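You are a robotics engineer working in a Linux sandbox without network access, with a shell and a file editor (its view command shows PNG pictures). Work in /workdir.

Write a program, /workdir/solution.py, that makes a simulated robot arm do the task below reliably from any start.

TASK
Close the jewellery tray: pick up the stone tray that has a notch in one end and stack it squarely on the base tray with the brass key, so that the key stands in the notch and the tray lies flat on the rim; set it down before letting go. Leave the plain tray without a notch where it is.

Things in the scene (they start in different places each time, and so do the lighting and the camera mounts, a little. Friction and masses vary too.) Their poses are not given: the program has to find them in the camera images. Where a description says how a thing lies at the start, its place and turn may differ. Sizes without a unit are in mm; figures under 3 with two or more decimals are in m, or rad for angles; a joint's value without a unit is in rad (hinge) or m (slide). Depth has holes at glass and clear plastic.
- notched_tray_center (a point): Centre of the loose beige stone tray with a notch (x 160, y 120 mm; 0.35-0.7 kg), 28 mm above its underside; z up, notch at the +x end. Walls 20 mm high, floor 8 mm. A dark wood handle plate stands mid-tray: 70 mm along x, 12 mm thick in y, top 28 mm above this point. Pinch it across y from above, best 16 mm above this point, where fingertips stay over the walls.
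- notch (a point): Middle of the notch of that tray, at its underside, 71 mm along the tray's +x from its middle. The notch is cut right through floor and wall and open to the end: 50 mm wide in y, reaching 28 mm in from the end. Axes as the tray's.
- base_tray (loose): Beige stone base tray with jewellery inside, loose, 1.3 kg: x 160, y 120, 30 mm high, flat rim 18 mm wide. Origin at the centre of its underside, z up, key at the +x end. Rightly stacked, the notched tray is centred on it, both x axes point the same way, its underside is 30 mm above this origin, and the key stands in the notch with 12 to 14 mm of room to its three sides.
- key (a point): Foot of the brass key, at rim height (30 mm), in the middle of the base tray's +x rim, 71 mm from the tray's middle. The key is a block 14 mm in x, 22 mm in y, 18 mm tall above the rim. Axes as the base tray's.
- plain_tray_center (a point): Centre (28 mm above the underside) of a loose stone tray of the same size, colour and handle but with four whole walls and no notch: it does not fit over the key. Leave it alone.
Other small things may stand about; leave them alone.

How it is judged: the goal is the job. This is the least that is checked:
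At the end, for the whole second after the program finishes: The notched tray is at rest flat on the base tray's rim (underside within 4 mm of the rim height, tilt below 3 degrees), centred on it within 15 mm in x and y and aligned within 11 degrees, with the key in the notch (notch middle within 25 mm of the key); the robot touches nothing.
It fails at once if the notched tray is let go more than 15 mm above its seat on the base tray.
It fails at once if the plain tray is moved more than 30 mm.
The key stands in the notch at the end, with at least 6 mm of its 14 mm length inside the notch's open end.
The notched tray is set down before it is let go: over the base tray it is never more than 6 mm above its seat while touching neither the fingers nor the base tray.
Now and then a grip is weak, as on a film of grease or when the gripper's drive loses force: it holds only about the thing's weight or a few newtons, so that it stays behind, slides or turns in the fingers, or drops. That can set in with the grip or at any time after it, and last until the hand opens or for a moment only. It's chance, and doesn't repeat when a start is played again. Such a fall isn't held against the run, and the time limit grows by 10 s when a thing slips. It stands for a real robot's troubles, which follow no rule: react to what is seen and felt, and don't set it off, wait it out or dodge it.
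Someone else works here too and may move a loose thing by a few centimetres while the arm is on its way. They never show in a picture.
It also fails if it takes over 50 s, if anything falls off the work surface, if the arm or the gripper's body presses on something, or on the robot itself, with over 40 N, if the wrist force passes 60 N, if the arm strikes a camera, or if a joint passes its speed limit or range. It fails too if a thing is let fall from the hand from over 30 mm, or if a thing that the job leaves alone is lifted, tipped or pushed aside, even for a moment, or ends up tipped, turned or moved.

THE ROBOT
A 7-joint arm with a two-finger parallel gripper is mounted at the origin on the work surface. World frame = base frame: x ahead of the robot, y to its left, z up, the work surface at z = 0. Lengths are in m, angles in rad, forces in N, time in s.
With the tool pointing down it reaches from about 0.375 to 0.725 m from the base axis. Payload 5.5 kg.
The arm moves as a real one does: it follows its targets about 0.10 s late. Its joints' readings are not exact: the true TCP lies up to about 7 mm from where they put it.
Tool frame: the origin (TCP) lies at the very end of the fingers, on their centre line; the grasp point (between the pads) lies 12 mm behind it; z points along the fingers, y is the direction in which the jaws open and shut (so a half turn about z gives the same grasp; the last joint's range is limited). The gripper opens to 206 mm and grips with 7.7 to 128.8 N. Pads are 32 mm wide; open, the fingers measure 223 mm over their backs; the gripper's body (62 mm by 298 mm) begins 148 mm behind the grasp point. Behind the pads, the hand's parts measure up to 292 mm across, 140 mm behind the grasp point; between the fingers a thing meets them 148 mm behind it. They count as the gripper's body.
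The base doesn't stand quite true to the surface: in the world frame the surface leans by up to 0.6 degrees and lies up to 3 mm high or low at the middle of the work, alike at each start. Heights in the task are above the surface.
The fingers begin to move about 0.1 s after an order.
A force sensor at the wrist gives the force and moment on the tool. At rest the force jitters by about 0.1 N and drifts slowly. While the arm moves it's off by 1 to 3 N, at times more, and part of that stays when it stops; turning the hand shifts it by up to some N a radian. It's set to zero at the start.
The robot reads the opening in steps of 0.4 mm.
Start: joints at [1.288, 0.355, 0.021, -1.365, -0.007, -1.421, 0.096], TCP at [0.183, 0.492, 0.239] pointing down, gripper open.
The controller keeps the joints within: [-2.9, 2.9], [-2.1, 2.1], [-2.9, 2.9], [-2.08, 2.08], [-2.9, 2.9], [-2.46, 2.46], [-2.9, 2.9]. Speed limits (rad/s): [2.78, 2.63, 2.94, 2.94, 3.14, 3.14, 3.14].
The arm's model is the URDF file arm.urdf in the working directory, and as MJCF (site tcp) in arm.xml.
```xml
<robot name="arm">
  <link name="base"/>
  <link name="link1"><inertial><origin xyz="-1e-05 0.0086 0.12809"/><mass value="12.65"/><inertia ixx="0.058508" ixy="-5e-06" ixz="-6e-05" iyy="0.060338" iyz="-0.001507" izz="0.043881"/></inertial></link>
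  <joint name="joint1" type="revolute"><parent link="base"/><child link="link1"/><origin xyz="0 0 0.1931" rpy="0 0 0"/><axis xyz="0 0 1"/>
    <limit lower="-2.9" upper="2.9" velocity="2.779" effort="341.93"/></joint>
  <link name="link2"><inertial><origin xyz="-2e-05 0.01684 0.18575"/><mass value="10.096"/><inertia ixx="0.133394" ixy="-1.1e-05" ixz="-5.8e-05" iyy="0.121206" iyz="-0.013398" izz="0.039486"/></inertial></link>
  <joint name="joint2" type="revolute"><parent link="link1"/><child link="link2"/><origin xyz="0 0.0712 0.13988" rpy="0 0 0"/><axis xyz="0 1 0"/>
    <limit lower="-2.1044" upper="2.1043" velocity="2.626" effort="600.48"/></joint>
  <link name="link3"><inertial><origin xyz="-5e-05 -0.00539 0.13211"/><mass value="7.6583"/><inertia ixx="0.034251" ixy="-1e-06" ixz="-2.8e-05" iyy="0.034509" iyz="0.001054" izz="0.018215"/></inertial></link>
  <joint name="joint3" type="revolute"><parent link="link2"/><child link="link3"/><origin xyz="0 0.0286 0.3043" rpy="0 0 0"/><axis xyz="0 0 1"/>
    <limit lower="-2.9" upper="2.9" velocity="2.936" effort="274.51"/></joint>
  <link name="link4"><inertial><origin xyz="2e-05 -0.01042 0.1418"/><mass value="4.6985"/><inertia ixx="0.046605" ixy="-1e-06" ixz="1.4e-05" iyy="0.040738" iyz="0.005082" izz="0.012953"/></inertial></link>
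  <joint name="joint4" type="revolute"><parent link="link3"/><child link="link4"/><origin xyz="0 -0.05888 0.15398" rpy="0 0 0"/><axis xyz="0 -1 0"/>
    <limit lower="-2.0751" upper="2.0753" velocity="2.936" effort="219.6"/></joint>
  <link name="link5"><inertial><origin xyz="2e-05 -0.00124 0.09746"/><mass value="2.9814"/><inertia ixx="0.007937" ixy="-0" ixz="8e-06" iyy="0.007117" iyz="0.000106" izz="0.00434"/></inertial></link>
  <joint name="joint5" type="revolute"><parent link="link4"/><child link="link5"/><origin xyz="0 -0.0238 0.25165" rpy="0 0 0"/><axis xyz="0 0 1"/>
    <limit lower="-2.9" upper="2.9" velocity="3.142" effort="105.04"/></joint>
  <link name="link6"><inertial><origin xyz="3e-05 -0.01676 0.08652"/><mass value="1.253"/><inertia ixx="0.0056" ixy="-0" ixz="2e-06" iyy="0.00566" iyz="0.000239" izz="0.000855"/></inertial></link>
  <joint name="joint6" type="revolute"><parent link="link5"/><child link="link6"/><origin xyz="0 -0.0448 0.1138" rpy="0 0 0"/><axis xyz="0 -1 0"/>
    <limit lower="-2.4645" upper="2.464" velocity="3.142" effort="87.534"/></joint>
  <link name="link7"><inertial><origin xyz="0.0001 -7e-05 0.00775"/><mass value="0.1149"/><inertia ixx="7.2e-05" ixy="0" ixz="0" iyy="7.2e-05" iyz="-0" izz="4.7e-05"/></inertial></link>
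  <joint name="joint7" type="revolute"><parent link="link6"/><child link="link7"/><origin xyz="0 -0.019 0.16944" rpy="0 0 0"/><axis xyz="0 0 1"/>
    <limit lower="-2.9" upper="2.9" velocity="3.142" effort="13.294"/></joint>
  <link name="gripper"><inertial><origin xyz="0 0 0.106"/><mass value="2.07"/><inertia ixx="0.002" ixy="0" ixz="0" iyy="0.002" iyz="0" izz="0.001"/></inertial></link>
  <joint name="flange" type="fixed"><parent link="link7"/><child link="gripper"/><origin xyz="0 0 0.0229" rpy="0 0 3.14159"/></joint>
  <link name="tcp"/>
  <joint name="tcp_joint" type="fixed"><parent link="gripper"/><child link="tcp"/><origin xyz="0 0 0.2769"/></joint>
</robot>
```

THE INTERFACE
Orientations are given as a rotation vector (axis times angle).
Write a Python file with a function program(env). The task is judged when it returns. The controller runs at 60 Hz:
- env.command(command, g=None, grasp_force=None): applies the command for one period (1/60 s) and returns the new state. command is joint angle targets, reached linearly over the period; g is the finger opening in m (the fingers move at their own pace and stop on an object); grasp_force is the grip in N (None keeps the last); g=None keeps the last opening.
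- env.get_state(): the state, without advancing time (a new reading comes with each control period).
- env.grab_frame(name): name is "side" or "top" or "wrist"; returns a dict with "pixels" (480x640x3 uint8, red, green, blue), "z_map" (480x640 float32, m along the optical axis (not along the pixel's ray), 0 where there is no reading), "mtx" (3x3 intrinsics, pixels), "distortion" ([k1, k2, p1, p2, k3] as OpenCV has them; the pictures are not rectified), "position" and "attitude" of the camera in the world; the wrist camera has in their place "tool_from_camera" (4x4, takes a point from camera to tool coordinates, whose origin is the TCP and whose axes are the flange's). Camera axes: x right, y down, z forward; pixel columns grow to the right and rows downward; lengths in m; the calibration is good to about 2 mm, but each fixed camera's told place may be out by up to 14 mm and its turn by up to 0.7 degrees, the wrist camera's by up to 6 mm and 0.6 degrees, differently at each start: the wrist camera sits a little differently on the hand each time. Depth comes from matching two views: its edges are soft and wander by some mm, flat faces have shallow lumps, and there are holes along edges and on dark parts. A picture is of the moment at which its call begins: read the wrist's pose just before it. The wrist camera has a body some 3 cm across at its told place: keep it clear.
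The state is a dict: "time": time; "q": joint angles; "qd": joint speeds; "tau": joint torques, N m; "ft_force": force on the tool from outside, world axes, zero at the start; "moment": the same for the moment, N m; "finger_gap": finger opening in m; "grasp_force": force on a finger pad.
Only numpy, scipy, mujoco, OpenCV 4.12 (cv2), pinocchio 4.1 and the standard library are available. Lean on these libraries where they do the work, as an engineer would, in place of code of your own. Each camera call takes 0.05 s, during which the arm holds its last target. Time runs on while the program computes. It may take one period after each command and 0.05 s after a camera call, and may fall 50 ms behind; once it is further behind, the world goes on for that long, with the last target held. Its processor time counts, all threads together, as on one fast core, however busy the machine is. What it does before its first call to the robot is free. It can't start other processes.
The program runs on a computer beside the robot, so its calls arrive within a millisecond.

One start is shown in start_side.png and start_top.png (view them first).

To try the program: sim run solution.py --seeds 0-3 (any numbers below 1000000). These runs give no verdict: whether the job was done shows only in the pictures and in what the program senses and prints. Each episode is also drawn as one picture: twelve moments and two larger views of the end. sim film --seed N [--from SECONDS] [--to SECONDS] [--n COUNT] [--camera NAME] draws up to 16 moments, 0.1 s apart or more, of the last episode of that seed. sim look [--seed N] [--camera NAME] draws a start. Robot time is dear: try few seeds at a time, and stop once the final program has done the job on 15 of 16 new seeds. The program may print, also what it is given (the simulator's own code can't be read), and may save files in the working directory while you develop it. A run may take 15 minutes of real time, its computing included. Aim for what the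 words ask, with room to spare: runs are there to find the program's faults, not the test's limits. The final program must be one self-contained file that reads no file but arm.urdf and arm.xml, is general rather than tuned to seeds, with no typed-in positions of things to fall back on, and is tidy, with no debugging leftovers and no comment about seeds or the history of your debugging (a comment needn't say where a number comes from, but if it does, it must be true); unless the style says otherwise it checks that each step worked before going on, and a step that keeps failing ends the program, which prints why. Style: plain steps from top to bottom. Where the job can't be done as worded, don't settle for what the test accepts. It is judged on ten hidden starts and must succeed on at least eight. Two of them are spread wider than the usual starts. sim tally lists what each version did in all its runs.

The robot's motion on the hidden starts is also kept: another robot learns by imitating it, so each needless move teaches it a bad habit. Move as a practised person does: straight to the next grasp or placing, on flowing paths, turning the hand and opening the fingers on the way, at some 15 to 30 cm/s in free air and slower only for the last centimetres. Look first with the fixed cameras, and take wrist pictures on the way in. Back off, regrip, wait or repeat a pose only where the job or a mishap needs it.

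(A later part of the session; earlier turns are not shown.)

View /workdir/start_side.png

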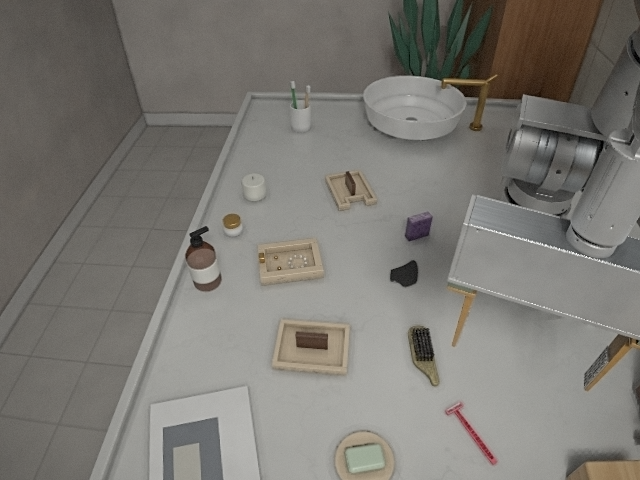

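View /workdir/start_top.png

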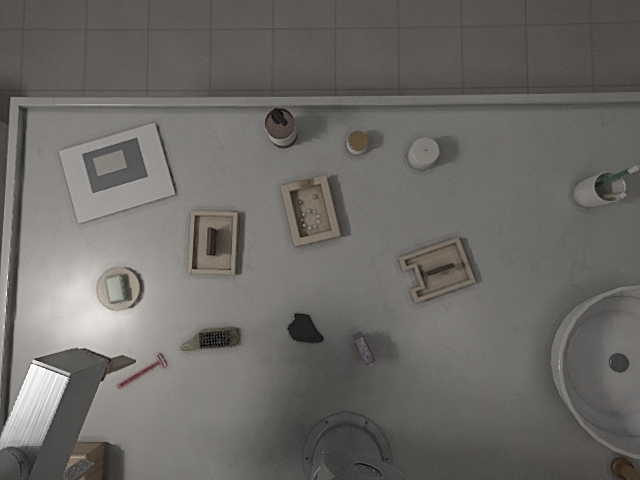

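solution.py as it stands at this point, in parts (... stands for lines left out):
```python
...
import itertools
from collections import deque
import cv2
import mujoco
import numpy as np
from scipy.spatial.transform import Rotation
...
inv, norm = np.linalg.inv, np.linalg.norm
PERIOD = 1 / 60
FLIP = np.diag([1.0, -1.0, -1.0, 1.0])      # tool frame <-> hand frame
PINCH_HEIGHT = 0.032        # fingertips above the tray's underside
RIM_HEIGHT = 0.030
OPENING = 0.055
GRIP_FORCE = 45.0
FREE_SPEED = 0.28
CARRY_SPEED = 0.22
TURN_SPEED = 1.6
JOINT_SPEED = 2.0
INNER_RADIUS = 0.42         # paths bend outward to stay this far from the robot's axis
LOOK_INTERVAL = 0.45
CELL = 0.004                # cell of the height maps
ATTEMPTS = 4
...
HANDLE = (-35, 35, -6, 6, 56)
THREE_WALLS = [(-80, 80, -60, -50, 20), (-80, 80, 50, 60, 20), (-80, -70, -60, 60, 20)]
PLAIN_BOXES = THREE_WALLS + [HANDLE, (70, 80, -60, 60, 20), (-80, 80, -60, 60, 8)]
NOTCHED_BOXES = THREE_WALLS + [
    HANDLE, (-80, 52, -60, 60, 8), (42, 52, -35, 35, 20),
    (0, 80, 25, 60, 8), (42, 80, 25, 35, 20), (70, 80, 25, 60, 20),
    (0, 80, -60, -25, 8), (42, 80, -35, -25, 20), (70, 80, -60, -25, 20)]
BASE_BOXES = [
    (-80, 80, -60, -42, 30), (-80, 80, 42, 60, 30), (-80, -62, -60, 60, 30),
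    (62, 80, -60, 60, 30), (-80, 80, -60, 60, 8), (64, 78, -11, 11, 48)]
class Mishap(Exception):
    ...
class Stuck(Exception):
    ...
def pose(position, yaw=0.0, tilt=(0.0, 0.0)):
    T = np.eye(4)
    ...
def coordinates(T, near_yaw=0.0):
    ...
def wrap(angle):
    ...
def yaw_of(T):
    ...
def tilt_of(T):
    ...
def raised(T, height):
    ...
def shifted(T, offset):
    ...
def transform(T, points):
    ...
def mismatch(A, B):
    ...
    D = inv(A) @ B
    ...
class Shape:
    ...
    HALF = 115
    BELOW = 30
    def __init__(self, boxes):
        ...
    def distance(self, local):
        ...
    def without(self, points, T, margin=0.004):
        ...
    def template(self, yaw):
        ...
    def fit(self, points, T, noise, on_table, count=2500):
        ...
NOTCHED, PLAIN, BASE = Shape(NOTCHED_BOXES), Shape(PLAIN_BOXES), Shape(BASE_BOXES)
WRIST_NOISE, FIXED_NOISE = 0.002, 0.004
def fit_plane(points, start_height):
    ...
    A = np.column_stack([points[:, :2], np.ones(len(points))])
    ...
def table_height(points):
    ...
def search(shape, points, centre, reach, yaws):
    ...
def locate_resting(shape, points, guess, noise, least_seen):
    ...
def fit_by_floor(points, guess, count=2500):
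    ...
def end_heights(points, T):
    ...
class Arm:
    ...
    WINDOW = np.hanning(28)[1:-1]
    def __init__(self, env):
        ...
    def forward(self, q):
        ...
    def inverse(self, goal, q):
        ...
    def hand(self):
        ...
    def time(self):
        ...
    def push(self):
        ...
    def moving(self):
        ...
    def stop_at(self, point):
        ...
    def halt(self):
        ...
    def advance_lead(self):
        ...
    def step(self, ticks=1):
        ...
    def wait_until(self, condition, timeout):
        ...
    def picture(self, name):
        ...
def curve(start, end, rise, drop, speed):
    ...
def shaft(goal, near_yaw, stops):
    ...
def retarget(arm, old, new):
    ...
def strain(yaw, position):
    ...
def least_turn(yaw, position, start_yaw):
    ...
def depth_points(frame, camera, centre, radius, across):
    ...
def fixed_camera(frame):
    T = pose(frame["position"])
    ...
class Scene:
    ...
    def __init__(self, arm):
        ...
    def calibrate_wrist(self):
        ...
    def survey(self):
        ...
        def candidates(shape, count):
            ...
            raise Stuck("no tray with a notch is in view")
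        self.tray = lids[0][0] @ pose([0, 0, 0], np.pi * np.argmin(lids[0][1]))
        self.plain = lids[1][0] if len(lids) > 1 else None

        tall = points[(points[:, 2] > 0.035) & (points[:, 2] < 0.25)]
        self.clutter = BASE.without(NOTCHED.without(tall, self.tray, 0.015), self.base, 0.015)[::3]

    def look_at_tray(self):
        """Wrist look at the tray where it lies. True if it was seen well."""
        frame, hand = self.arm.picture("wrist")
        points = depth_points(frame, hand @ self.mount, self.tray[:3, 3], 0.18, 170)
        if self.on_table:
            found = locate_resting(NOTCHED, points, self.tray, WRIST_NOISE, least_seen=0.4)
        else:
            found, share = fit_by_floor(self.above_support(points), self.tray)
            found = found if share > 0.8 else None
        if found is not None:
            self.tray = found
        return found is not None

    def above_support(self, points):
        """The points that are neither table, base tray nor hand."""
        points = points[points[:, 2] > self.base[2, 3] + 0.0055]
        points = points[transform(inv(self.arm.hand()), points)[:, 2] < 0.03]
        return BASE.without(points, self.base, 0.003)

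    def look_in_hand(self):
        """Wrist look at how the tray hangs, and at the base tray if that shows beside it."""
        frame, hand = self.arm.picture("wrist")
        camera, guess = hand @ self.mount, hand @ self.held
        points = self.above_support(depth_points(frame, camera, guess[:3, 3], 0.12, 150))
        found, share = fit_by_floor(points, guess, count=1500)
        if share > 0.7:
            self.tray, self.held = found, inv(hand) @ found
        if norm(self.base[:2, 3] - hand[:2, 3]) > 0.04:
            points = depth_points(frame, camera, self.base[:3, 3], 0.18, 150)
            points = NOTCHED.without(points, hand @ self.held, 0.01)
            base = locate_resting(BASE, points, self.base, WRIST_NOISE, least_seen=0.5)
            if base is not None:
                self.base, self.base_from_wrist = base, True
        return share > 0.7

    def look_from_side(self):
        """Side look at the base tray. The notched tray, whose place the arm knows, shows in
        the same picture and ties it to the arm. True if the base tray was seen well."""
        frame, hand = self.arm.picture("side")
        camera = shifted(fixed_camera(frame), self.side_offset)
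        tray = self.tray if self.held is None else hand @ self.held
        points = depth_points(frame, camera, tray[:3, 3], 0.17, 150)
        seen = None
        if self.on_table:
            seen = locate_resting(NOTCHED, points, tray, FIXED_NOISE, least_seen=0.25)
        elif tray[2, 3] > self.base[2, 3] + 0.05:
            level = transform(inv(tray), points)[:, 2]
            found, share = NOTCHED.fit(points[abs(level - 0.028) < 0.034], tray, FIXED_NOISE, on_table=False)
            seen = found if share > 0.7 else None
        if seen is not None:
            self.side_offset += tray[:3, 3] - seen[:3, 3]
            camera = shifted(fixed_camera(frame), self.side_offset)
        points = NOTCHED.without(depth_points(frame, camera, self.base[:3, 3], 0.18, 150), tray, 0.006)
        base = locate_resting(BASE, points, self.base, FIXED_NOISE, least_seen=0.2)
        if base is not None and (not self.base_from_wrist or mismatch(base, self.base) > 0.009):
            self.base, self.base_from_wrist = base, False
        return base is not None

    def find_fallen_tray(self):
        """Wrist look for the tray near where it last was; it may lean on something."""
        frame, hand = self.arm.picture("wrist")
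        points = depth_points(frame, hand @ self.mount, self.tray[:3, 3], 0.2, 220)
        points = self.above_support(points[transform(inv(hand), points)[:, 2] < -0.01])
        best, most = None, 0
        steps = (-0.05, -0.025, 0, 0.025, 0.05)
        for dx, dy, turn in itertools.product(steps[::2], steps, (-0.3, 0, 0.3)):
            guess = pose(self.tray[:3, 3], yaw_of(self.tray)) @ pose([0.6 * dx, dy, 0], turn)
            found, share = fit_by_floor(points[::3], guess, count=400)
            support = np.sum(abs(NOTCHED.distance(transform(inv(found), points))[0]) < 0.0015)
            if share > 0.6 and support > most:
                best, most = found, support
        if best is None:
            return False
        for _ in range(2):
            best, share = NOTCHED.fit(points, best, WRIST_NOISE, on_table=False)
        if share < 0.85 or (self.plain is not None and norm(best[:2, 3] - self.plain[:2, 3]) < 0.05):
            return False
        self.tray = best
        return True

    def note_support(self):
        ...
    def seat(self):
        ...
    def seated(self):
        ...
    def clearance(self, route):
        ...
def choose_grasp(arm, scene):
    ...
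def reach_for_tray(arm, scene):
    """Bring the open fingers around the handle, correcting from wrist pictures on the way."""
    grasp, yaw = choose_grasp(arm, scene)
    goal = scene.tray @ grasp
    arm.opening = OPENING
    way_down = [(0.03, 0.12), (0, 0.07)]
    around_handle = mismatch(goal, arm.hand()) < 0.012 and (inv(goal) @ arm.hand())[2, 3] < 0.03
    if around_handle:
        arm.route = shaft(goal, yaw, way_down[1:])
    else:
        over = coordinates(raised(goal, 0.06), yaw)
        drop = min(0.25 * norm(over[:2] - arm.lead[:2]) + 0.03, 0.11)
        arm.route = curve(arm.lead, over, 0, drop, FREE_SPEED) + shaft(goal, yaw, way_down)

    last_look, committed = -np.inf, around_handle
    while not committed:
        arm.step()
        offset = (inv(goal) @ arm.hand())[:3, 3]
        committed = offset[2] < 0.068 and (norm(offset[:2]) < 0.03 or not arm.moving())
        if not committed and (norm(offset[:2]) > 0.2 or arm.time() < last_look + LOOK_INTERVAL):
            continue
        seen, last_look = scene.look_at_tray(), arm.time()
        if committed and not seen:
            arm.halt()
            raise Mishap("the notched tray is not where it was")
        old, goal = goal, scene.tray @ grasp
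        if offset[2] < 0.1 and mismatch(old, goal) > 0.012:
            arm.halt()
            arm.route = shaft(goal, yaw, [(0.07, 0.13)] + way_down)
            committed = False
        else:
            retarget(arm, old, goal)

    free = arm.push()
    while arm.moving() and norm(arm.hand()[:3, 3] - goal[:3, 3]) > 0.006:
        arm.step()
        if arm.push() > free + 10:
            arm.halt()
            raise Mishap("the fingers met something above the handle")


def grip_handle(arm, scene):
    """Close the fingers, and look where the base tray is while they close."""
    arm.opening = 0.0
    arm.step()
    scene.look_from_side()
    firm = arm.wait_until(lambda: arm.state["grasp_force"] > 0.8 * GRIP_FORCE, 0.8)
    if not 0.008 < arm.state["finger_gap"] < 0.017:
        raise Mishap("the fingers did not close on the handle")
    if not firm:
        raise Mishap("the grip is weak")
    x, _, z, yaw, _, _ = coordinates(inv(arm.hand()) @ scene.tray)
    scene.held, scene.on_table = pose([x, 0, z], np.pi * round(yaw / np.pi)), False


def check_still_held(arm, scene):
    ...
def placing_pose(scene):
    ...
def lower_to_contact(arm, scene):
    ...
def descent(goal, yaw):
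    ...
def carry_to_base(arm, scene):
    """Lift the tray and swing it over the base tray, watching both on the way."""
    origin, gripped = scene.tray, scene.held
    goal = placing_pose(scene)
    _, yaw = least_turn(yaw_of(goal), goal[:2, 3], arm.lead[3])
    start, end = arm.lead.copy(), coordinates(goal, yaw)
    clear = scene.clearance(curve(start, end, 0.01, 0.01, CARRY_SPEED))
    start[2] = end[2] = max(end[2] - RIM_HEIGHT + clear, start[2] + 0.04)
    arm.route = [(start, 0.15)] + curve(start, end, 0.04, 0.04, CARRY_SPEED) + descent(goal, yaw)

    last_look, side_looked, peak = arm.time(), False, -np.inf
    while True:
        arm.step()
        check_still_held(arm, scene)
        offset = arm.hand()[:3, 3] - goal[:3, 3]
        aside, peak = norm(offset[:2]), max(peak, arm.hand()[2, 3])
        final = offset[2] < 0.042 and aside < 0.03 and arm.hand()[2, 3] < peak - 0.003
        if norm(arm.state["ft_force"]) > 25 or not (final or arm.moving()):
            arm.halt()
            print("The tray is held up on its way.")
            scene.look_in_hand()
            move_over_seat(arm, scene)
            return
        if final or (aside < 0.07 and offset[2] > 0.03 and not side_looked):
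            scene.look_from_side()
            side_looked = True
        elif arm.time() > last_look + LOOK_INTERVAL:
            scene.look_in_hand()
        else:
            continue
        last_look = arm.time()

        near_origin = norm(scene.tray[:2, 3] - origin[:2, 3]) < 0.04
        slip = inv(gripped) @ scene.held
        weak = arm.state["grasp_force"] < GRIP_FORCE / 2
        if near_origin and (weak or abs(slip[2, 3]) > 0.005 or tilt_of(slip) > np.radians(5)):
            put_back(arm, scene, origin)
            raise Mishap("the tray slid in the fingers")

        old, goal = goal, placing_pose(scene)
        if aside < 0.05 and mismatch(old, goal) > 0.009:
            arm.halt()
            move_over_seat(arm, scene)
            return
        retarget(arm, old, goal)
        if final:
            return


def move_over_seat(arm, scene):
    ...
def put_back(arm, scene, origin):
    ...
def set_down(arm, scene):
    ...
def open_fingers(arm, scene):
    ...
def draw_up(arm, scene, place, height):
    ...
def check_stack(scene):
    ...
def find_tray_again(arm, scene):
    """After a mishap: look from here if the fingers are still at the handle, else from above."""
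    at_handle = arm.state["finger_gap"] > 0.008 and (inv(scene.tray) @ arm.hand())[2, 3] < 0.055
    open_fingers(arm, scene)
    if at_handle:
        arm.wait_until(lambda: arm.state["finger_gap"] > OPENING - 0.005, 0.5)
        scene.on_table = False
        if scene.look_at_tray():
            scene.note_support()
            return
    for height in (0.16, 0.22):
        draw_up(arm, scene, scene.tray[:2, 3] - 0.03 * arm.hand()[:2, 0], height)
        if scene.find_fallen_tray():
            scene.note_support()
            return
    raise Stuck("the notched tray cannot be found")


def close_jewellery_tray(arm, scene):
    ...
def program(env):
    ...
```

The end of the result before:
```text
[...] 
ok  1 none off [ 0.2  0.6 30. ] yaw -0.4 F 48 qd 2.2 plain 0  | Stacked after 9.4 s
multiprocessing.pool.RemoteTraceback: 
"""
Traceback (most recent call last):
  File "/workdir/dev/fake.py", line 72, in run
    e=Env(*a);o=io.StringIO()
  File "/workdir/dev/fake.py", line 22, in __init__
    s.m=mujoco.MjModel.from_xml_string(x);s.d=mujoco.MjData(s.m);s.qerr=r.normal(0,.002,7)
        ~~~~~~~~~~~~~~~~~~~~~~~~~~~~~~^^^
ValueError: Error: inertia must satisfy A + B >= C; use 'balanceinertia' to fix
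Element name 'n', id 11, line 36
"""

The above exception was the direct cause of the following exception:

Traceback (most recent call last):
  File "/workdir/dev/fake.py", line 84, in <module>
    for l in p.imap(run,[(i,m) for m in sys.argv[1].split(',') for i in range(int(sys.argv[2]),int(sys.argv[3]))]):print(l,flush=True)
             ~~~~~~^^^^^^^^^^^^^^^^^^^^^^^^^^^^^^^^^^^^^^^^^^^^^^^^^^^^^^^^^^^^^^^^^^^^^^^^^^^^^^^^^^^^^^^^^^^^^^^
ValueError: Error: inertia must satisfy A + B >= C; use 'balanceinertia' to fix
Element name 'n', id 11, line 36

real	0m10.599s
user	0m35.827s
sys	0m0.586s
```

```bash
cd /workdir; sed -i 's/{m\*.004}/{m*.0038}/' dev/fake.py
cat > dev/rec.py <<'E'

_program=program
def program(env):
    import pickle,time
    L=[];FR=[];EV=[]
    class Rec:
        def get_state(s):return env.get_state()
        def command(s,q,g=None,f=None):
            st=env.command(q,g,f);L.append((st,q));return st
        def grab_frame(s,n):
            st=env.get_state();f=env.grab_frame(n);FR.append((n,st,f));return f
    def wrapm(n):
        o=getattr(Scene,n)
        def w(s,*a):
            t=time.process_time();r=o(s,*a);c=lambda T:None if T is None else (coordinates(T)*[1e3,1e3,1e3,57.3,57.3,57.3]).round(1).tolist()
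            EV.append('%5.2f %-15s %s %3.0fms hand %s tray %s base %s w%d held %s'%(s.arm.time(),n,r,(time.process_time()-t)*1e3,c(s.arm.hand())[:4],c(s.tray) and c(s.tray)[:4],c(s.base) and c(s.base)[:4],s.base_from_wrist,c(s.held)));return r
        setattr(Scene,n,w)
    for n in('survey','look_at_tray','look_in_hand','look_from_side','find_fallen_tray'):wrapm(n)
    try:_program(Rec())
    finally:
        tag='%04d'%(FR[1][2]['position'][0]*1e6%1e4);print('tag',tag)
        open('dev/ev_%s.txt'%tag,'w').write('\n'.join(EV)+'\n')
        pickle.dump((L,FR[:2]+FR[2:][-26:]),open('dev/r_%s.pkl'%tag,'wb'))
E
cat solution.py dev/rec.py > dev/try.py; sim run dev/try.py --seeds 0-2; cat dev/ev_*
```

```bash
cd /workdir; export OMP_NUM_THREADS=1 OPENBLAS_NUM_THREADS=1; time python3 dev/fake.py none,n,b,drop,slide 0 12
```

```text
seed 0: ran (9.9 s, 0.17 s of it while the program computed)
  peaks (forces smoothed over 0.04 s; joint_speed as a share of its limit): {'wrist_N': 50.59, 'joint_speed': 0.49}
  printed:
    Stacked after 8.6 s; seen off its seat by 1.4, 0.1, -0.7 mm and 0.1 degrees.
    tag 9962
seed 1: ran (17.25 s, 0.6 s of it while the program computed)
  peaks (forces smoothed over 0.04 s; joint_speed as a share of its limit): {'wrist_N': 29.03, 'joint_speed': 0.43}
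  printed:
    At 6.2 s the tray slipped out of the fingers.
    Stacked after 15.9 s; seen off its seat by 1.0, 1.2, -0.8 mm and -0.3 degrees.
    tag 1746
seed 2: ran (10.56 s, 0.14 s of it while the program computed)
  peaks (forces smoothed over 0.04 s; joint_speed as a share of its limit): {'wrist_N': 9.36, 'joint_speed': 0.54}; upsets: ['notched_tray was moved 19 mm at 3.0 s']
  printed:
    Stacked after 9.2 s; seen off its seat by -1.1, -1.4, 0.6 mm and -0.3 degrees.
    tag 0099
seed 0 drawn, picture: /workdir/pics/film_11_0.png
seed 1 drawn, picture: /workdir/pics/film_11_1.png
seed 2 drawn, picture: /workdir/pics/film_11_2.png
3 run
 0.05 survey          None 365ms hand [183.2, 491.6, 238.1, 69.6] tray [538.6, -208.0, 0.4, -51.6] base [636.3, 12.5, 0.1, 97.5] w0 held None
 2.69 look_at_tray    True  52ms hand [471.7, -29.2, 194.3, -20.4] tray [532.7, -215.4, 6.2, -52.6] base [636.3, 12.5, 0.1, 97.5] w0 held None
 3.16 look_at_tray    True  57ms hand [509.4, -148.2, 169.1, -40.3] tray [549.9, -224.7, 5.7, -52.4] base [636.3, 12.5, 0.1, 97.5] w0 held None
 3.64 look_at_tray    True  57ms hand [544.9, -215.8, 119.1, -51.4] tray [550.1, -223.8, 5.3, -52.5] base [636.3, 12.5, 0.1, 97.5] w0 held None
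 3.79 look_at_tray    True  54ms hand [554.0, -223.1, 102.7, -52.1] tray [550.2, -223.2, 5.4, -52.6] base [636.3, 12.5, 0.1, 97.5] w0 held None
 4.47 look_from_side  True  89ms hand [550.1, -223.2, 40.9, -52.6] tray [550.2, -223.2, 5.4, -52.6] base [628.2, 10.9, 4.3, 97.4] w0 held None
 5.24 look_in_hand    True  51ms hand [546.9, -222.9, 60.5, -52.7] tray [546.3, -222.9, 28.7, -52.9] base [628.2, 10.9, 4.3, 97.4] w0 held [-0.2, -0.3, -31.8, -0.2, -0.1, -0.5]
 5.72 look_in_hand    True  75ms hand [560.5, -195.2, 120.6, -31.0] tray [560.4, -195.3, 88.7, -31.1] base [632.0, 6.3, 2.8, 97.2] w1 held [-0.1, -0.2, -31.9, -0.1, -0.2, -0.5]
 6.21 look_in_hand    True  64ms hand [590.7, -126.5, 131.4, 13.8] tray [590.7, -126.8, 99.5, 13.7] base [632.0, 5.8, 2.9, 97.1] w1 held [-0.4, -0.1, -31.9, -0.1, -0.2, -0.6]
 6.69 look_from_side  True  68ms hand [614.0, -57.9, 127.8, 58.1] tray [613.3, -60.7, 96.3, 56.5] base [632.0, 5.8, 2.9, 97.1] w1 held [-0.4, -0.1, -31.9, -0.1, -0.2, -0.6]
 7.17 look_from_side  True  58ms hand [631.3, 1.7, 104.2, 95.4] tray [631.3, 0.3, 73.6, 94.8] base [632.0, 5.8, 2.9, 97.1] w1 held [-0.4, -0.1, -31.9, -0.1, -0.2, -0.6]
 8.07 look_in_hand    True  24ms hand [632.1, 6.1, 66.7, 97.2] tray [632.6, 5.7, 34.7, 97.3] base [632.0, 5.8, 2.9, 97.1] w1 held [-0.5, -0.4, -31.9, 0.0, -0.4, -0.3]
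 9.16 look_at_tray    True  32ms hand [634.1, 6.4, 133.8, 97.2] tray [633.5, 4.9, 33.5, 96.9] base [632.0, 5.8, 2.9, 97.1] w1 held None
 9.21 look_from_side  True  41ms hand [633.4, 6.4, 133.8, 97.2] tray [633.5, 4.9, 33.5, 96.9] base [632.0, 5.8, 2.9, 97.1] w1 held None
 0.05 survey          None 416ms hand [183.2, 491.6, 238.1, 69.6] tray [515.1, -435.5, 0.2, 36.0] base [634.8, 75.5, 0.4, -58.6] w0 held None
 3.51 look_at_tray    False  33ms hand [512.3, -240.9, 193.3, 44.1] tray [515.1, -435.5, 0.2, 36.0] base [634.8, 75.5, 0.4, -58.6] w0 held None
 3.99 look_at_tray    True  58ms hand [525.5, -371.0, 165.4, 39.2] tray [526.3, -460.1, 9.5, 34.8] base [634.8, 75.5, 0.4, -58.6] w0 held None
 4.46 look_at_tray    True  45ms hand [524.3, -445.7, 122.7, 35.5] tray [525.9, -459.9, 9.2, 35.0] base [634.8, 75.5, 0.4, -58.6] w0 held None
 4.67 look_at_tray    True  64ms hand [529.3, -459.8, 105.6, 35.0] tray [525.8, -459.8, 9.1, 35.0] base [634.8, 75.5, 0.4, -58.6] w0 held None
 5.34 look_from_side  True  58ms hand [525.2, -460.3, 44.8, 35.0] tray [525.8, -459.8, 9.1, 35.0] base [644.1, 48.9, 1.8, -60.1] w0 held None
 6.11 look_in_hand    True  21ms hand [523.7, -457.9, 63.5, 35.0] tray [534.7, -449.7, 9.1, 35.0] base [644.1, 48.9, 1.8, -60.1] w0 held [13.8, 0.0, -54.4, 0.0, -0.9, 0.4]
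 7.38 find_fallen_tray False 501ms hand [513.1, -466.4, 161.9, 34.8] tray [534.7, -449.7, 9.1, 35.0] base [644.1, 48.9, 1.8, -60.1] w0 held None
 8.47 find_fallen_tray True 370ms hand [511.4, -469.7, 226.6, 34.7] tray [531.6, -453.2, 9.2, 34.9] base [644.1, 48.9, 1.8, -60.1] w0 held None
 8.72 look_at_tray    True  40ms hand [509.9, -468.3, 223.3, 34.8] tray [523.0, -458.3, 9.2, 34.7] base [644.1, 48.9, 1.8, -60.1] w0 held None
 9.18 look_at_tray    True  40ms hand [509.9, -466.0, 179.1, 34.5] tray [523.5, -457.9, 9.1, 35.2] base [644.1, 48.9, 1.8, -60.1] w0 held None
 9.58 look_at_tray    True  62ms hand [517.9, -456.8, 106.0, 34.7] tray [523.8, -457.4, 9.0, 35.1] base [644.1, 48.9, 1.8, -60.1] w0 held None
10.27 look_from_side  True  75ms hand [523.6, -457.2, 44.7, 35.1] tray [523.8, -457.4, 9.0, 35.1] base [647.6, 48.5, 1.7, -60.7] w0 held None
11.03 look_in_hand    True  26ms hand [522.3, -454.0, 62.0, 35.2] tray [521.9, -453.8, 30.8, 35.3] base [647.6, 48.5, 1.7, -60.7] w0 held [-0.2, 0.1, -31.2, 0.2, -0.1, 0.6]
11.52 look_in_hand    True  49ms hand [538.7, -400.0, 116.7, 23.8] tray [538.5, -399.9, 85.5, 23.9] base [647.6, 48.5, 1.7, -60.7] w0 held [-0.1, 0.2, -31.1, 0.2, -0.0, 0.7]
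12.00 look_in_hand    True  57ms hand [562.5, -296.7, 124.9, 3.9] tray [562.3, -296.7, 93.7, 4.0] base [647.6, 48.5, 1.7, -60.7] w0 held [-0.1, 0.0, -31.2, 0.1, -0.1, 0.5]
12.48 look_in_hand    True  65ms hand [588.4, -193.0, 126.7, -15.5] tray [587.6, -192.6, 95.6, -15.3] base [651.3, 54.2, 6.3, -59.6] w1 held [-0.9, 0.2, -31.1, 0.1, -0.0, 0.7]
12.97 look_in_hand    True  54ms hand [617.1, -91.0, 129.6, -33.0] tray [616.9, -90.6, 98.5, -32.8] base [652.1, 55.6, 6.8, -59.8] w1 held [-0.6, 0.1, -31.2, 0.2, -0.1, 0.6]
13.35 look_from_side  True  76ms hand [638.2, -9.4, 124.6, -47.8] tray [637.2, -12.2, 93.8, -47.0] base [652.1, 55.6, 6.8, -59.8] w1 held [-0.6, 0.1, -31.2, 0.2, -0.1, 0.6]
13.75 look_from_side  True  75ms hand [650.4, 50.9, 108.1, -58.9] tray [650.0, 50.2, 78.0, -58.5] base [652.1, 55.6, 6.8, -59.8] w1 held [-0.6, 0.1, -31.2, 0.2, -0.1, 0.6]
14.77 look_in_hand    True  34ms hand [652.5, 55.1, 68.0, -60.0] tray [652.5, 55.4, 36.9, -59.6] base [652.1, 55.6, 6.8, -59.8] w1 held [-0.3, 0.1, -31.1, 0.3, 0.2, 0.3]
15.85 look_at_tray    True  29ms hand [655.0, 55.2, 137.2, -60.0] tray [653.6, 55.4, 36.0, -60.1] base [652.1, 55.6, 6.8, -59.8] w1 held None
15.90 look_from_side  False  40ms hand [654.3, 55.1, 137.3, -60.0] tray [653.6, 55.4, 36.0, -60.1] base [652.1, 55.6, 6.8, -59.8] w1 held None
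 0.05 survey          None 372ms hand [183.2, 491.6, 238.1, 69.6] tray [538.2, -178.8, 0.3, -177.6] base [551.9, 0.6, 0.6, -90.8] w0 held None
 2.62 look_at_tray    True  48ms hand [463.8, -2.5, 194.9, 19.9] tray [533.5, -182.7, 10.4, -175.8] base [551.9, 0.6, 0.6, -90.8] w0 held None
 3.08 look_at_tray    True  49ms hand [507.4, -118.1, 171.9, 10.3] tray [534.2, -184.8, 10.9, -175.7] base [551.9, 0.6, 0.6, -90.8] w0 held None
 3.55 look_at_tray    True  62ms hand [535.2, -181.5, 116.7, 4.6] tray [534.0, -185.1, 10.6, -176.2] base [551.9, 0.6, 0.6, -90.8] w0 held None
 3.63 look_at_tray    True  59ms hand [537.3, -184.4, 105.9, 4.4] tray [533.9, -185.1, 10.6, -176.2] base [551.9, 0.6, 0.6, -90.8] w0 held None
 4.30 look_from_side  True  85ms hand [533.9, -184.9, 46.2, 3.8] tray [533.9, -185.1, 10.6, -176.2] base [545.2, -4.7, 10.5, -91.7] w0 held None
 5.07 look_in_hand    True  62ms hand [531.3, -184.0, 65.8, 3.8] tray [531.6, -183.3, 33.6, -175.6] base [547.2, -6.5, 10.0, -90.6] w1 held [0.5, 0.6, -32.2, -179.4, 0.3, -0.2]
 5.55 look_in_hand    True  49ms hand [540.9, -151.7, 130.3, 23.2] tray [541.1, -151.1, 98.1, -156.7] base [546.8, -6.3, 10.2, -90.4] w1 held [0.2, 0.6, -32.2, -179.9, 0.2, -0.2]
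 5.93 look_from_side  True  73ms hand [545.3, -73.0, 134.3, 58.9] tray [545.1, -75.8, 102.3, -122.6] base [546.8, -6.3, 10.2, -90.4] w1 held [0.2, 0.6, -32.2, -179.9, 0.2, -0.2]
 6.38 look_from_side  True  60ms hand [551.1, -9.1, 112.8, 88.4] tray [550.9, -9.6, 82.1, -91.8] base [546.8, -6.3, 10.2, -90.4] w1 held [0.2, 0.6, -32.2, -179.9, 0.2, -0.2]
 7.42 look_in_hand    True  19ms hand [547.6, -6.5, 71.5, 89.5] tray [547.1, -6.2, 39.3, -90.2] base [546.8, -6.3, 10.2, -90.4] w1 held [0.3, 0.5, -32.2, -179.7, 0.1, 0.2]
 8.50 look_at_tray    True  28ms hand [549.5, -6.4, 140.4, 89.5] tray [546.9, -7.7, 39.5, -90.3] base [546.8, -6.3, 10.2, -90.4] w1 held None
 8.55 look_from_side  False  43ms hand [548.9, -6.4, 140.5, 89.5] tray [546.9, -7.7, 39.5, -90.3] base [546.8, -6.3, 10.2, -90.4] w1 held None
```

```text
BAD 0 none off [-0.7  0.6 30. ] yaw 0.2 F 71 qd 1.7 plain 0  | Stacked after 10.7 s; seen off its seat by -0.4, 0.7, -0.2 mm and 0.8 degrees.

ok  1 none off [ 0.1  0.6 30. ] yaw -0.3 F 52 qd 2.2 plain 0  | Stacked after 9.4 s
BAD 2 none off [ 0.8  1.4 30. ] yaw -0.7 F 66 qd 2.5 plain 0  | Stacked after 7.3 s; seen off its seat by -0.3, 0.8, 0.6 mm and -1.0 degrees.

BAD 3 none off [-0.9  0.1 30. ] yaw 0.3 F 72 qd 1.0 plain 0  | Stacked after 9.6 s; seen off its seat by -0.8, 0.4, -0.9 mm and -0.0 degrees.

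ok  4 none off [-4.3  0.2 30. ] yaw -0.0 F 40 qd 1.6 plain 0  | Stacked after 7.4 s
ok  5 none off [-1.4 -0.2 30. ] yaw -0.1 F 60 qd 1.7 plain 0  | Stacked after 7.3 s
ok  6 none off [-0.1 -0.7 30. ] yaw -0.1 F 55 qd 1.5 plain 0  | Stacked after 10.2 s
ok  7 none off [ 1.1 -2.9 30. ] yaw -0.3 F 57 qd 2.0 plain 0  | Stacked after 7.5 s
ok  8 none off [ 0.  -0.3 30. ] yaw -0.1 F 55 qd 1.4 plain 0  | Stacked after 8.0 s
BAD 9 none off [-1.  -1.1 30. ] yaw -0.2 F 71 qd 1.2 plain 0  | Stacked after 9.8 s; seen off its seat by -0.6, -0.3, -1.2 mm and -0.7 degrees.

ok  10 none off [-1.5  0.7 30. ] yaw 0.1 F 59 qd 1.4 plain 0  | Stacked after 7.0 s
BAD 11 none off [-0.9 -2.3 30. ] yaw 0.1 F 68 qd 1.5 plain 0  | Stacked after 10.5 s; seen off its seat by -0.6, -1.3, 0.0 mm and 0.6 degrees.

BAD 0 n off [-0.1  0.6 30. ] yaw -0.0 F 73 qd 1.7 plain 0 moved@0.8 d=0.23 | Stacked after 10.9 s; seen off its seat by -0.1, 0.4, -0.3 mm and 0.6 degrees.

ok  1 n off [-0.   0.7 30. ] yaw 0.1 F 49 qd 2.2 plain 0 moved@3.1 d=0.16 | Stacked after 10.0 s
BAD 2 n off [ 1.   1.9 30. ] yaw -0.3 F 68 qd 2.5 plain 0 moved@1.0 d=0.17 | Stacked after 7.4 s; seen off its seat by 0.3, 0.2, 0.3 mm and -0.1 degrees.

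BAD 3 n off [-0.9 -0.8 30. ] yaw -0.1 F 72 qd 1.0 plain 0 moved@0.9 d=0.18 | Stacked after 9.5 s; seen off its seat by -0.7, -0.8, -0.9 mm and 0.4 degrees.

ok  4 n off [-4.5  0.4 30. ] yaw -0.4 F 19 qd 1.7 plain 0 moved@0.9 d=0.19 | Stacked after 7.6 s
ok  5 n off [-1.9 -0.2 30. ] yaw 0.1 F 56 qd 1.6 plain 0 moved@1.8 d=0.12 | Stacked after 7.9 s
ok  6 n off [ 0.4 -0.7 30. ] yaw -0.3 F 52 qd 1.5 plain 0 moved@3.9 d=0.11 | Stacked after 10.7 s
ok  7 n off [ 1.  -3.2 30. ] yaw -0.5 F 42 qd 2.0 plain 0 moved@1.9 d=0.06 | Stacked after 8.0 s
ok  8 n off [-0.3 -0.5 30. ] yaw 0.2 F 56 qd 1.4 plain 0 moved@1.3 d=0.20 | Stacked after 8.0 s
BAD 9 n off [-1.2 -0.8 30. ] yaw 0.4 F 64 qd 1.3 plain 0 moved@3.1 d=0.24 | Stacked after 9.6 s; seen off its seat by -0.9, -0.2, -1.2 mm and -0.1 degrees.

BAD 10 n off [-1.   2.1 30. ] yaw 0.2 F 63 qd 1.4 plain 0 moved@1.4 d=0.11 | Stacked after 10.3 s; seen off its seat by 0.1, -0.2, -1.2 mm and -0.1 degrees.

ok  11 n off [-0.2 -2.2 30. ] yaw 0.1 F 54 qd 1.6 plain 0 moved@4.0 d=0.10 | Stacked after 10.8 s
BAD 0 b off [-2.3 -1.  30. ] yaw 0.1 F 72 qd 1.7 plain 0 moved@7.0 d=0.23 | Stacked after 11.8 s; seen off its seat by -0.1, -0.8, 0.8 mm and -0.2 degrees.

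ok  1 b off [ 0.2  0.4 30. ] yaw -0.1 F 46 qd 2.2 plain 0 moved@6.0 d=0.16 | Stacked after 9.5 s
ok  2 b off [-0.6  1.8 30. ] yaw -0.6 F 59 qd 2.5 plain 0 moved@4.5 d=0.17 | Stacked after 7.4 s
BAD 3 b off [ 1.8  0.9 30. ] yaw 0.2 F 72 qd 1.0 plain 0 moved@6.4 d=0.18 | Stacked after 10.6 s; seen off its seat by -0.4, -0.6, 0.6 mm and 0.7 degrees.

ok  4 b off [-4.   0.4 30. ] yaw -0.1 F 40 qd 1.6 plain 0 moved@4.3 d=0.19 | Stacked after 7.4 s
BAD 5 b off [-1.1 -1.  30. ] yaw -0.2 F 62 qd 1.7 plain 0 moved@4.6 d=0.12 | Stacked after 7.3 s; seen off its seat by 0.3, -0.0, 1.5 mm and -0.5 degrees.

ok  6 b off [-0.7 -1.9 30. ] yaw 0.7 F 54 qd 1.5 plain 0 moved@7.6 d=0.11 | Stacked after 10.3 s
ok  7 b off [-2.7  0.9 30. ] yaw -0.0 F 56 qd 2.0 plain 0 moved@5.2 d=0.06 | Stacked after 8.5 s
ok  8 b off [ 0.1 -0.4 30. ] yaw 0.1 F 51 qd 1.4 plain 0 moved@5.0 d=0.20 | Stacked after 8.1 s
BAD 9 b off [-1.3 -1.1 30. ] yaw 0.3 F 71 qd 1.2 plain 0 moved@6.5 d=0.24 | Stacked after 9.9 s; seen off its seat by -1.0, -0.1, -1.0 mm and 0.0 degrees.

ok  10 b off [-1.9 -1.2 30. ] yaw 0.1 F 55 qd 1.4 plain 0 moved@4.4 d=0.11 | Stacked after 7.0 s
BAD 11 b off [-0.7 -1.4 30. ] yaw 0.3 F 65 qd 1.5 plain 0 moved@8.0 d=0.10 | Stacked after 10.6 s; seen off its seat by -0.3, -0.2, 1.0 mm and 0.2 degrees.

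BAD 0 drop off [ 0.1  0.7 30. ] yaw 0.3 F 71 qd 1.7 plain 0 weak@4.4(+1.4) | At 4.6 s the tray slipped out of the fingers.
Stacked after 15.3 s; seen off its seat by 0.6, 0.5, -0.2 mm and 0.5 degrees.

ok  1 drop off [ 0.5  1.1 30. ] yaw -0.5 F 54 qd 2.2 plain 0 weak@4.7(+0.0) | At 5.2 s the tray slipped out of the fingers. Stacked after 12.7 s
BAD 2 drop off [ 0.4  2.1 30. ] yaw -1.2 F 73 qd 2.5 plain 0 weak@4.5(+1.5) | At 5.2 s the tray slipped out of the fingers.
Stacked after 11.4 s; seen off its seat by -0.8, 0.5, 0.6 mm and -1.0 degrees.

BAD 3 drop off [ 0.2  0.2 30. ] yaw 0.1 F 63 qd 1.0 plain 0 weak@5.0(+2.5) | At 5.2 s the tray slipped out of the fingers.
Stacked after 12.1 s; seen off its seat by -0.8, 0.5, -0.7 mm and -0.2 degrees.

ok  4 drop off [-4.2  0.  30. ] yaw -0.4 F 40 qd 1.6 plain 0 weak@4.0(+1.4) | At 4.2 s the tray slipped out of the fingers. Stacked after 10.7 s
ok  5 drop off [-0.6 -0.2 30. ] yaw -0.0 F 26 qd 1.7 plain 0 weak@5.5(+2.4) | Stacked after 7.8 s
ok  6 drop off [ 3.  -0.8 30. ] yaw 0.1 F 50 qd 1.5 plain 0 weak@8.2(+2.9) | Stacked after 9.3 s
ok  7 drop off [ 0.9 -2.9 30. ] yaw -0.1 F 50 qd 2.0 plain 0 weak@4.0(+1.0) | At 4.1 s the tray slipped out of the fingers. Stacked after 10.7 s
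BAD 8 drop off [ 0.5 -1.1 30. ] yaw -0.0 F 61 qd 1.4 plain 0 weak@4.4(+1.3) | At 4.5 s the tray slipped out of the fingers.
Stacked after 11.5 s; seen off its seat by 0.1, -0.3, -0.3 mm and -0.2 degrees.

BAD 9 drop off [-1.4 -0.9 30. ] yaw 0.4 F 60 qd 1.2 plain 0 weak@5.3(+0.3) | At 5.5 s the tray slipped out of the fingers.
Stacked after 13.2 s; seen off its seat by -0.4, 0.1, -1.1 mm and -0.1 degrees.

BAD 10 drop off [-1.5  0.7 30. ] yaw 0.1 F 67 qd 1.4 plain 0 weak@3.0(+0.3) | At 3.2 s the tray slipped out of the fingers.
Stacked after 10.4 s; seen off its seat by -0.1, -0.0, -1.2 mm and -0.1 degrees.

BAD 11 drop off [-1.3 -1.8 30. ] yaw -0.0 F 62 qd 1.5 plain 0 weak@5.3(+0.0) | At 5.8 s the tray slipped out of the fingers.
Stacked after 13.8 s; seen off its seat by -0.1, -0.5, 0.8 mm and -0.6 degrees.

BAD 0 slide off [-0.3  0.4 30. ] yaw 0.1 F 61 qd 1.7 plain 0 weak@4.4(+1.4) | At 4.6 s the tray slipped out of the fingers.
Stacked after 15.2 s; seen off its seat by 1.0, 0.4, -0.2 mm and 0.4 degrees.

ok  1 slide off [ 0.3  1.1 30. ] yaw -0.3 F 40 qd 2.2 plain 0 weak@4.7(+0.0) | Stacked after 9.4 s
ok  2 slide off [ 0.6  2.  30. ] yaw -0.6 F 59 qd 2.5 plain 0 weak@4.5(+1.5) | At 4.7 s the tray slipped out of the fingers. Stacked after 10.8 s
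ok  3 slide off [-0.9 -0.2 30. ] yaw 0.3 F 18 qd 1.0 plain 0 weak@5.0(+2.5) | Stacked after 9.5 s
ok  4 slide off [-4.3  0.  30. ] yaw -0.3 F 40 qd 1.6 plain 0 weak@4.0(+1.4) | At 4.2 s the tray slipped out of the fingers. Stacked after 10.7 s
BAD 5 slide off [-0.4 -0.3 30. ] yaw -0.0 F 74 qd 1.7 plain 0 weak@5.5(+2.4) | Stacked after 6.8 s; seen off its seat by 1.5, -0.0, -0.9 mm and -0.3 degrees.

BAD 6 slide off [ 3.2 -0.4 30. ] yaw 0.2 F 135 qd 1.5 plain 0 weak@8.2(+2.9) | At 8.3 s the tray slipped out of the fingers.
Stacked after 9.4 s; seen off its seat by 3.7, -0.9, -0.2 mm and 0.2 degrees.

ok  7 slide off [ 2.4 -3.1 30. ] yaw -0.3 F 25 qd 2.0 plain 0 weak@4.0(+1.0) | Stacked after 7.4 s
ok  8 slide off [ 0.1 -0.6 30. ] yaw 0.0 F 21 qd 1.4 plain 0 weak@4.4(+1.3) | Stacked after 7.9 s
BAD 9 slide off [-0.8 -1.2 30. ] yaw -0.2 F 62 qd 1.2 plain 0 weak@5.3(+0.3) | At 5.5 s the tray slipped out of the fingers.
Stacked after 13.1 s; seen off its seat by 0.2, -0.3, -1.3 mm and -0.5 degrees.

ok  10 slide off [-1.4  0.6 30. ] yaw 0.1 F 60 qd 1.4 plain 0 weak@3.0(+0.3) | At 3.2 s the tray slipped out of the fingers. Stacked after 10.3 s
ok  11 slide off [-1.2 -1.2 30. ] yaw 0.1 F 51 qd 1.5 plain 0 weak@5.3(+0.0) | Stacked after 10.5 s

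real	2m5.303s
user	7m59.541s
sys	0m0.627s
```

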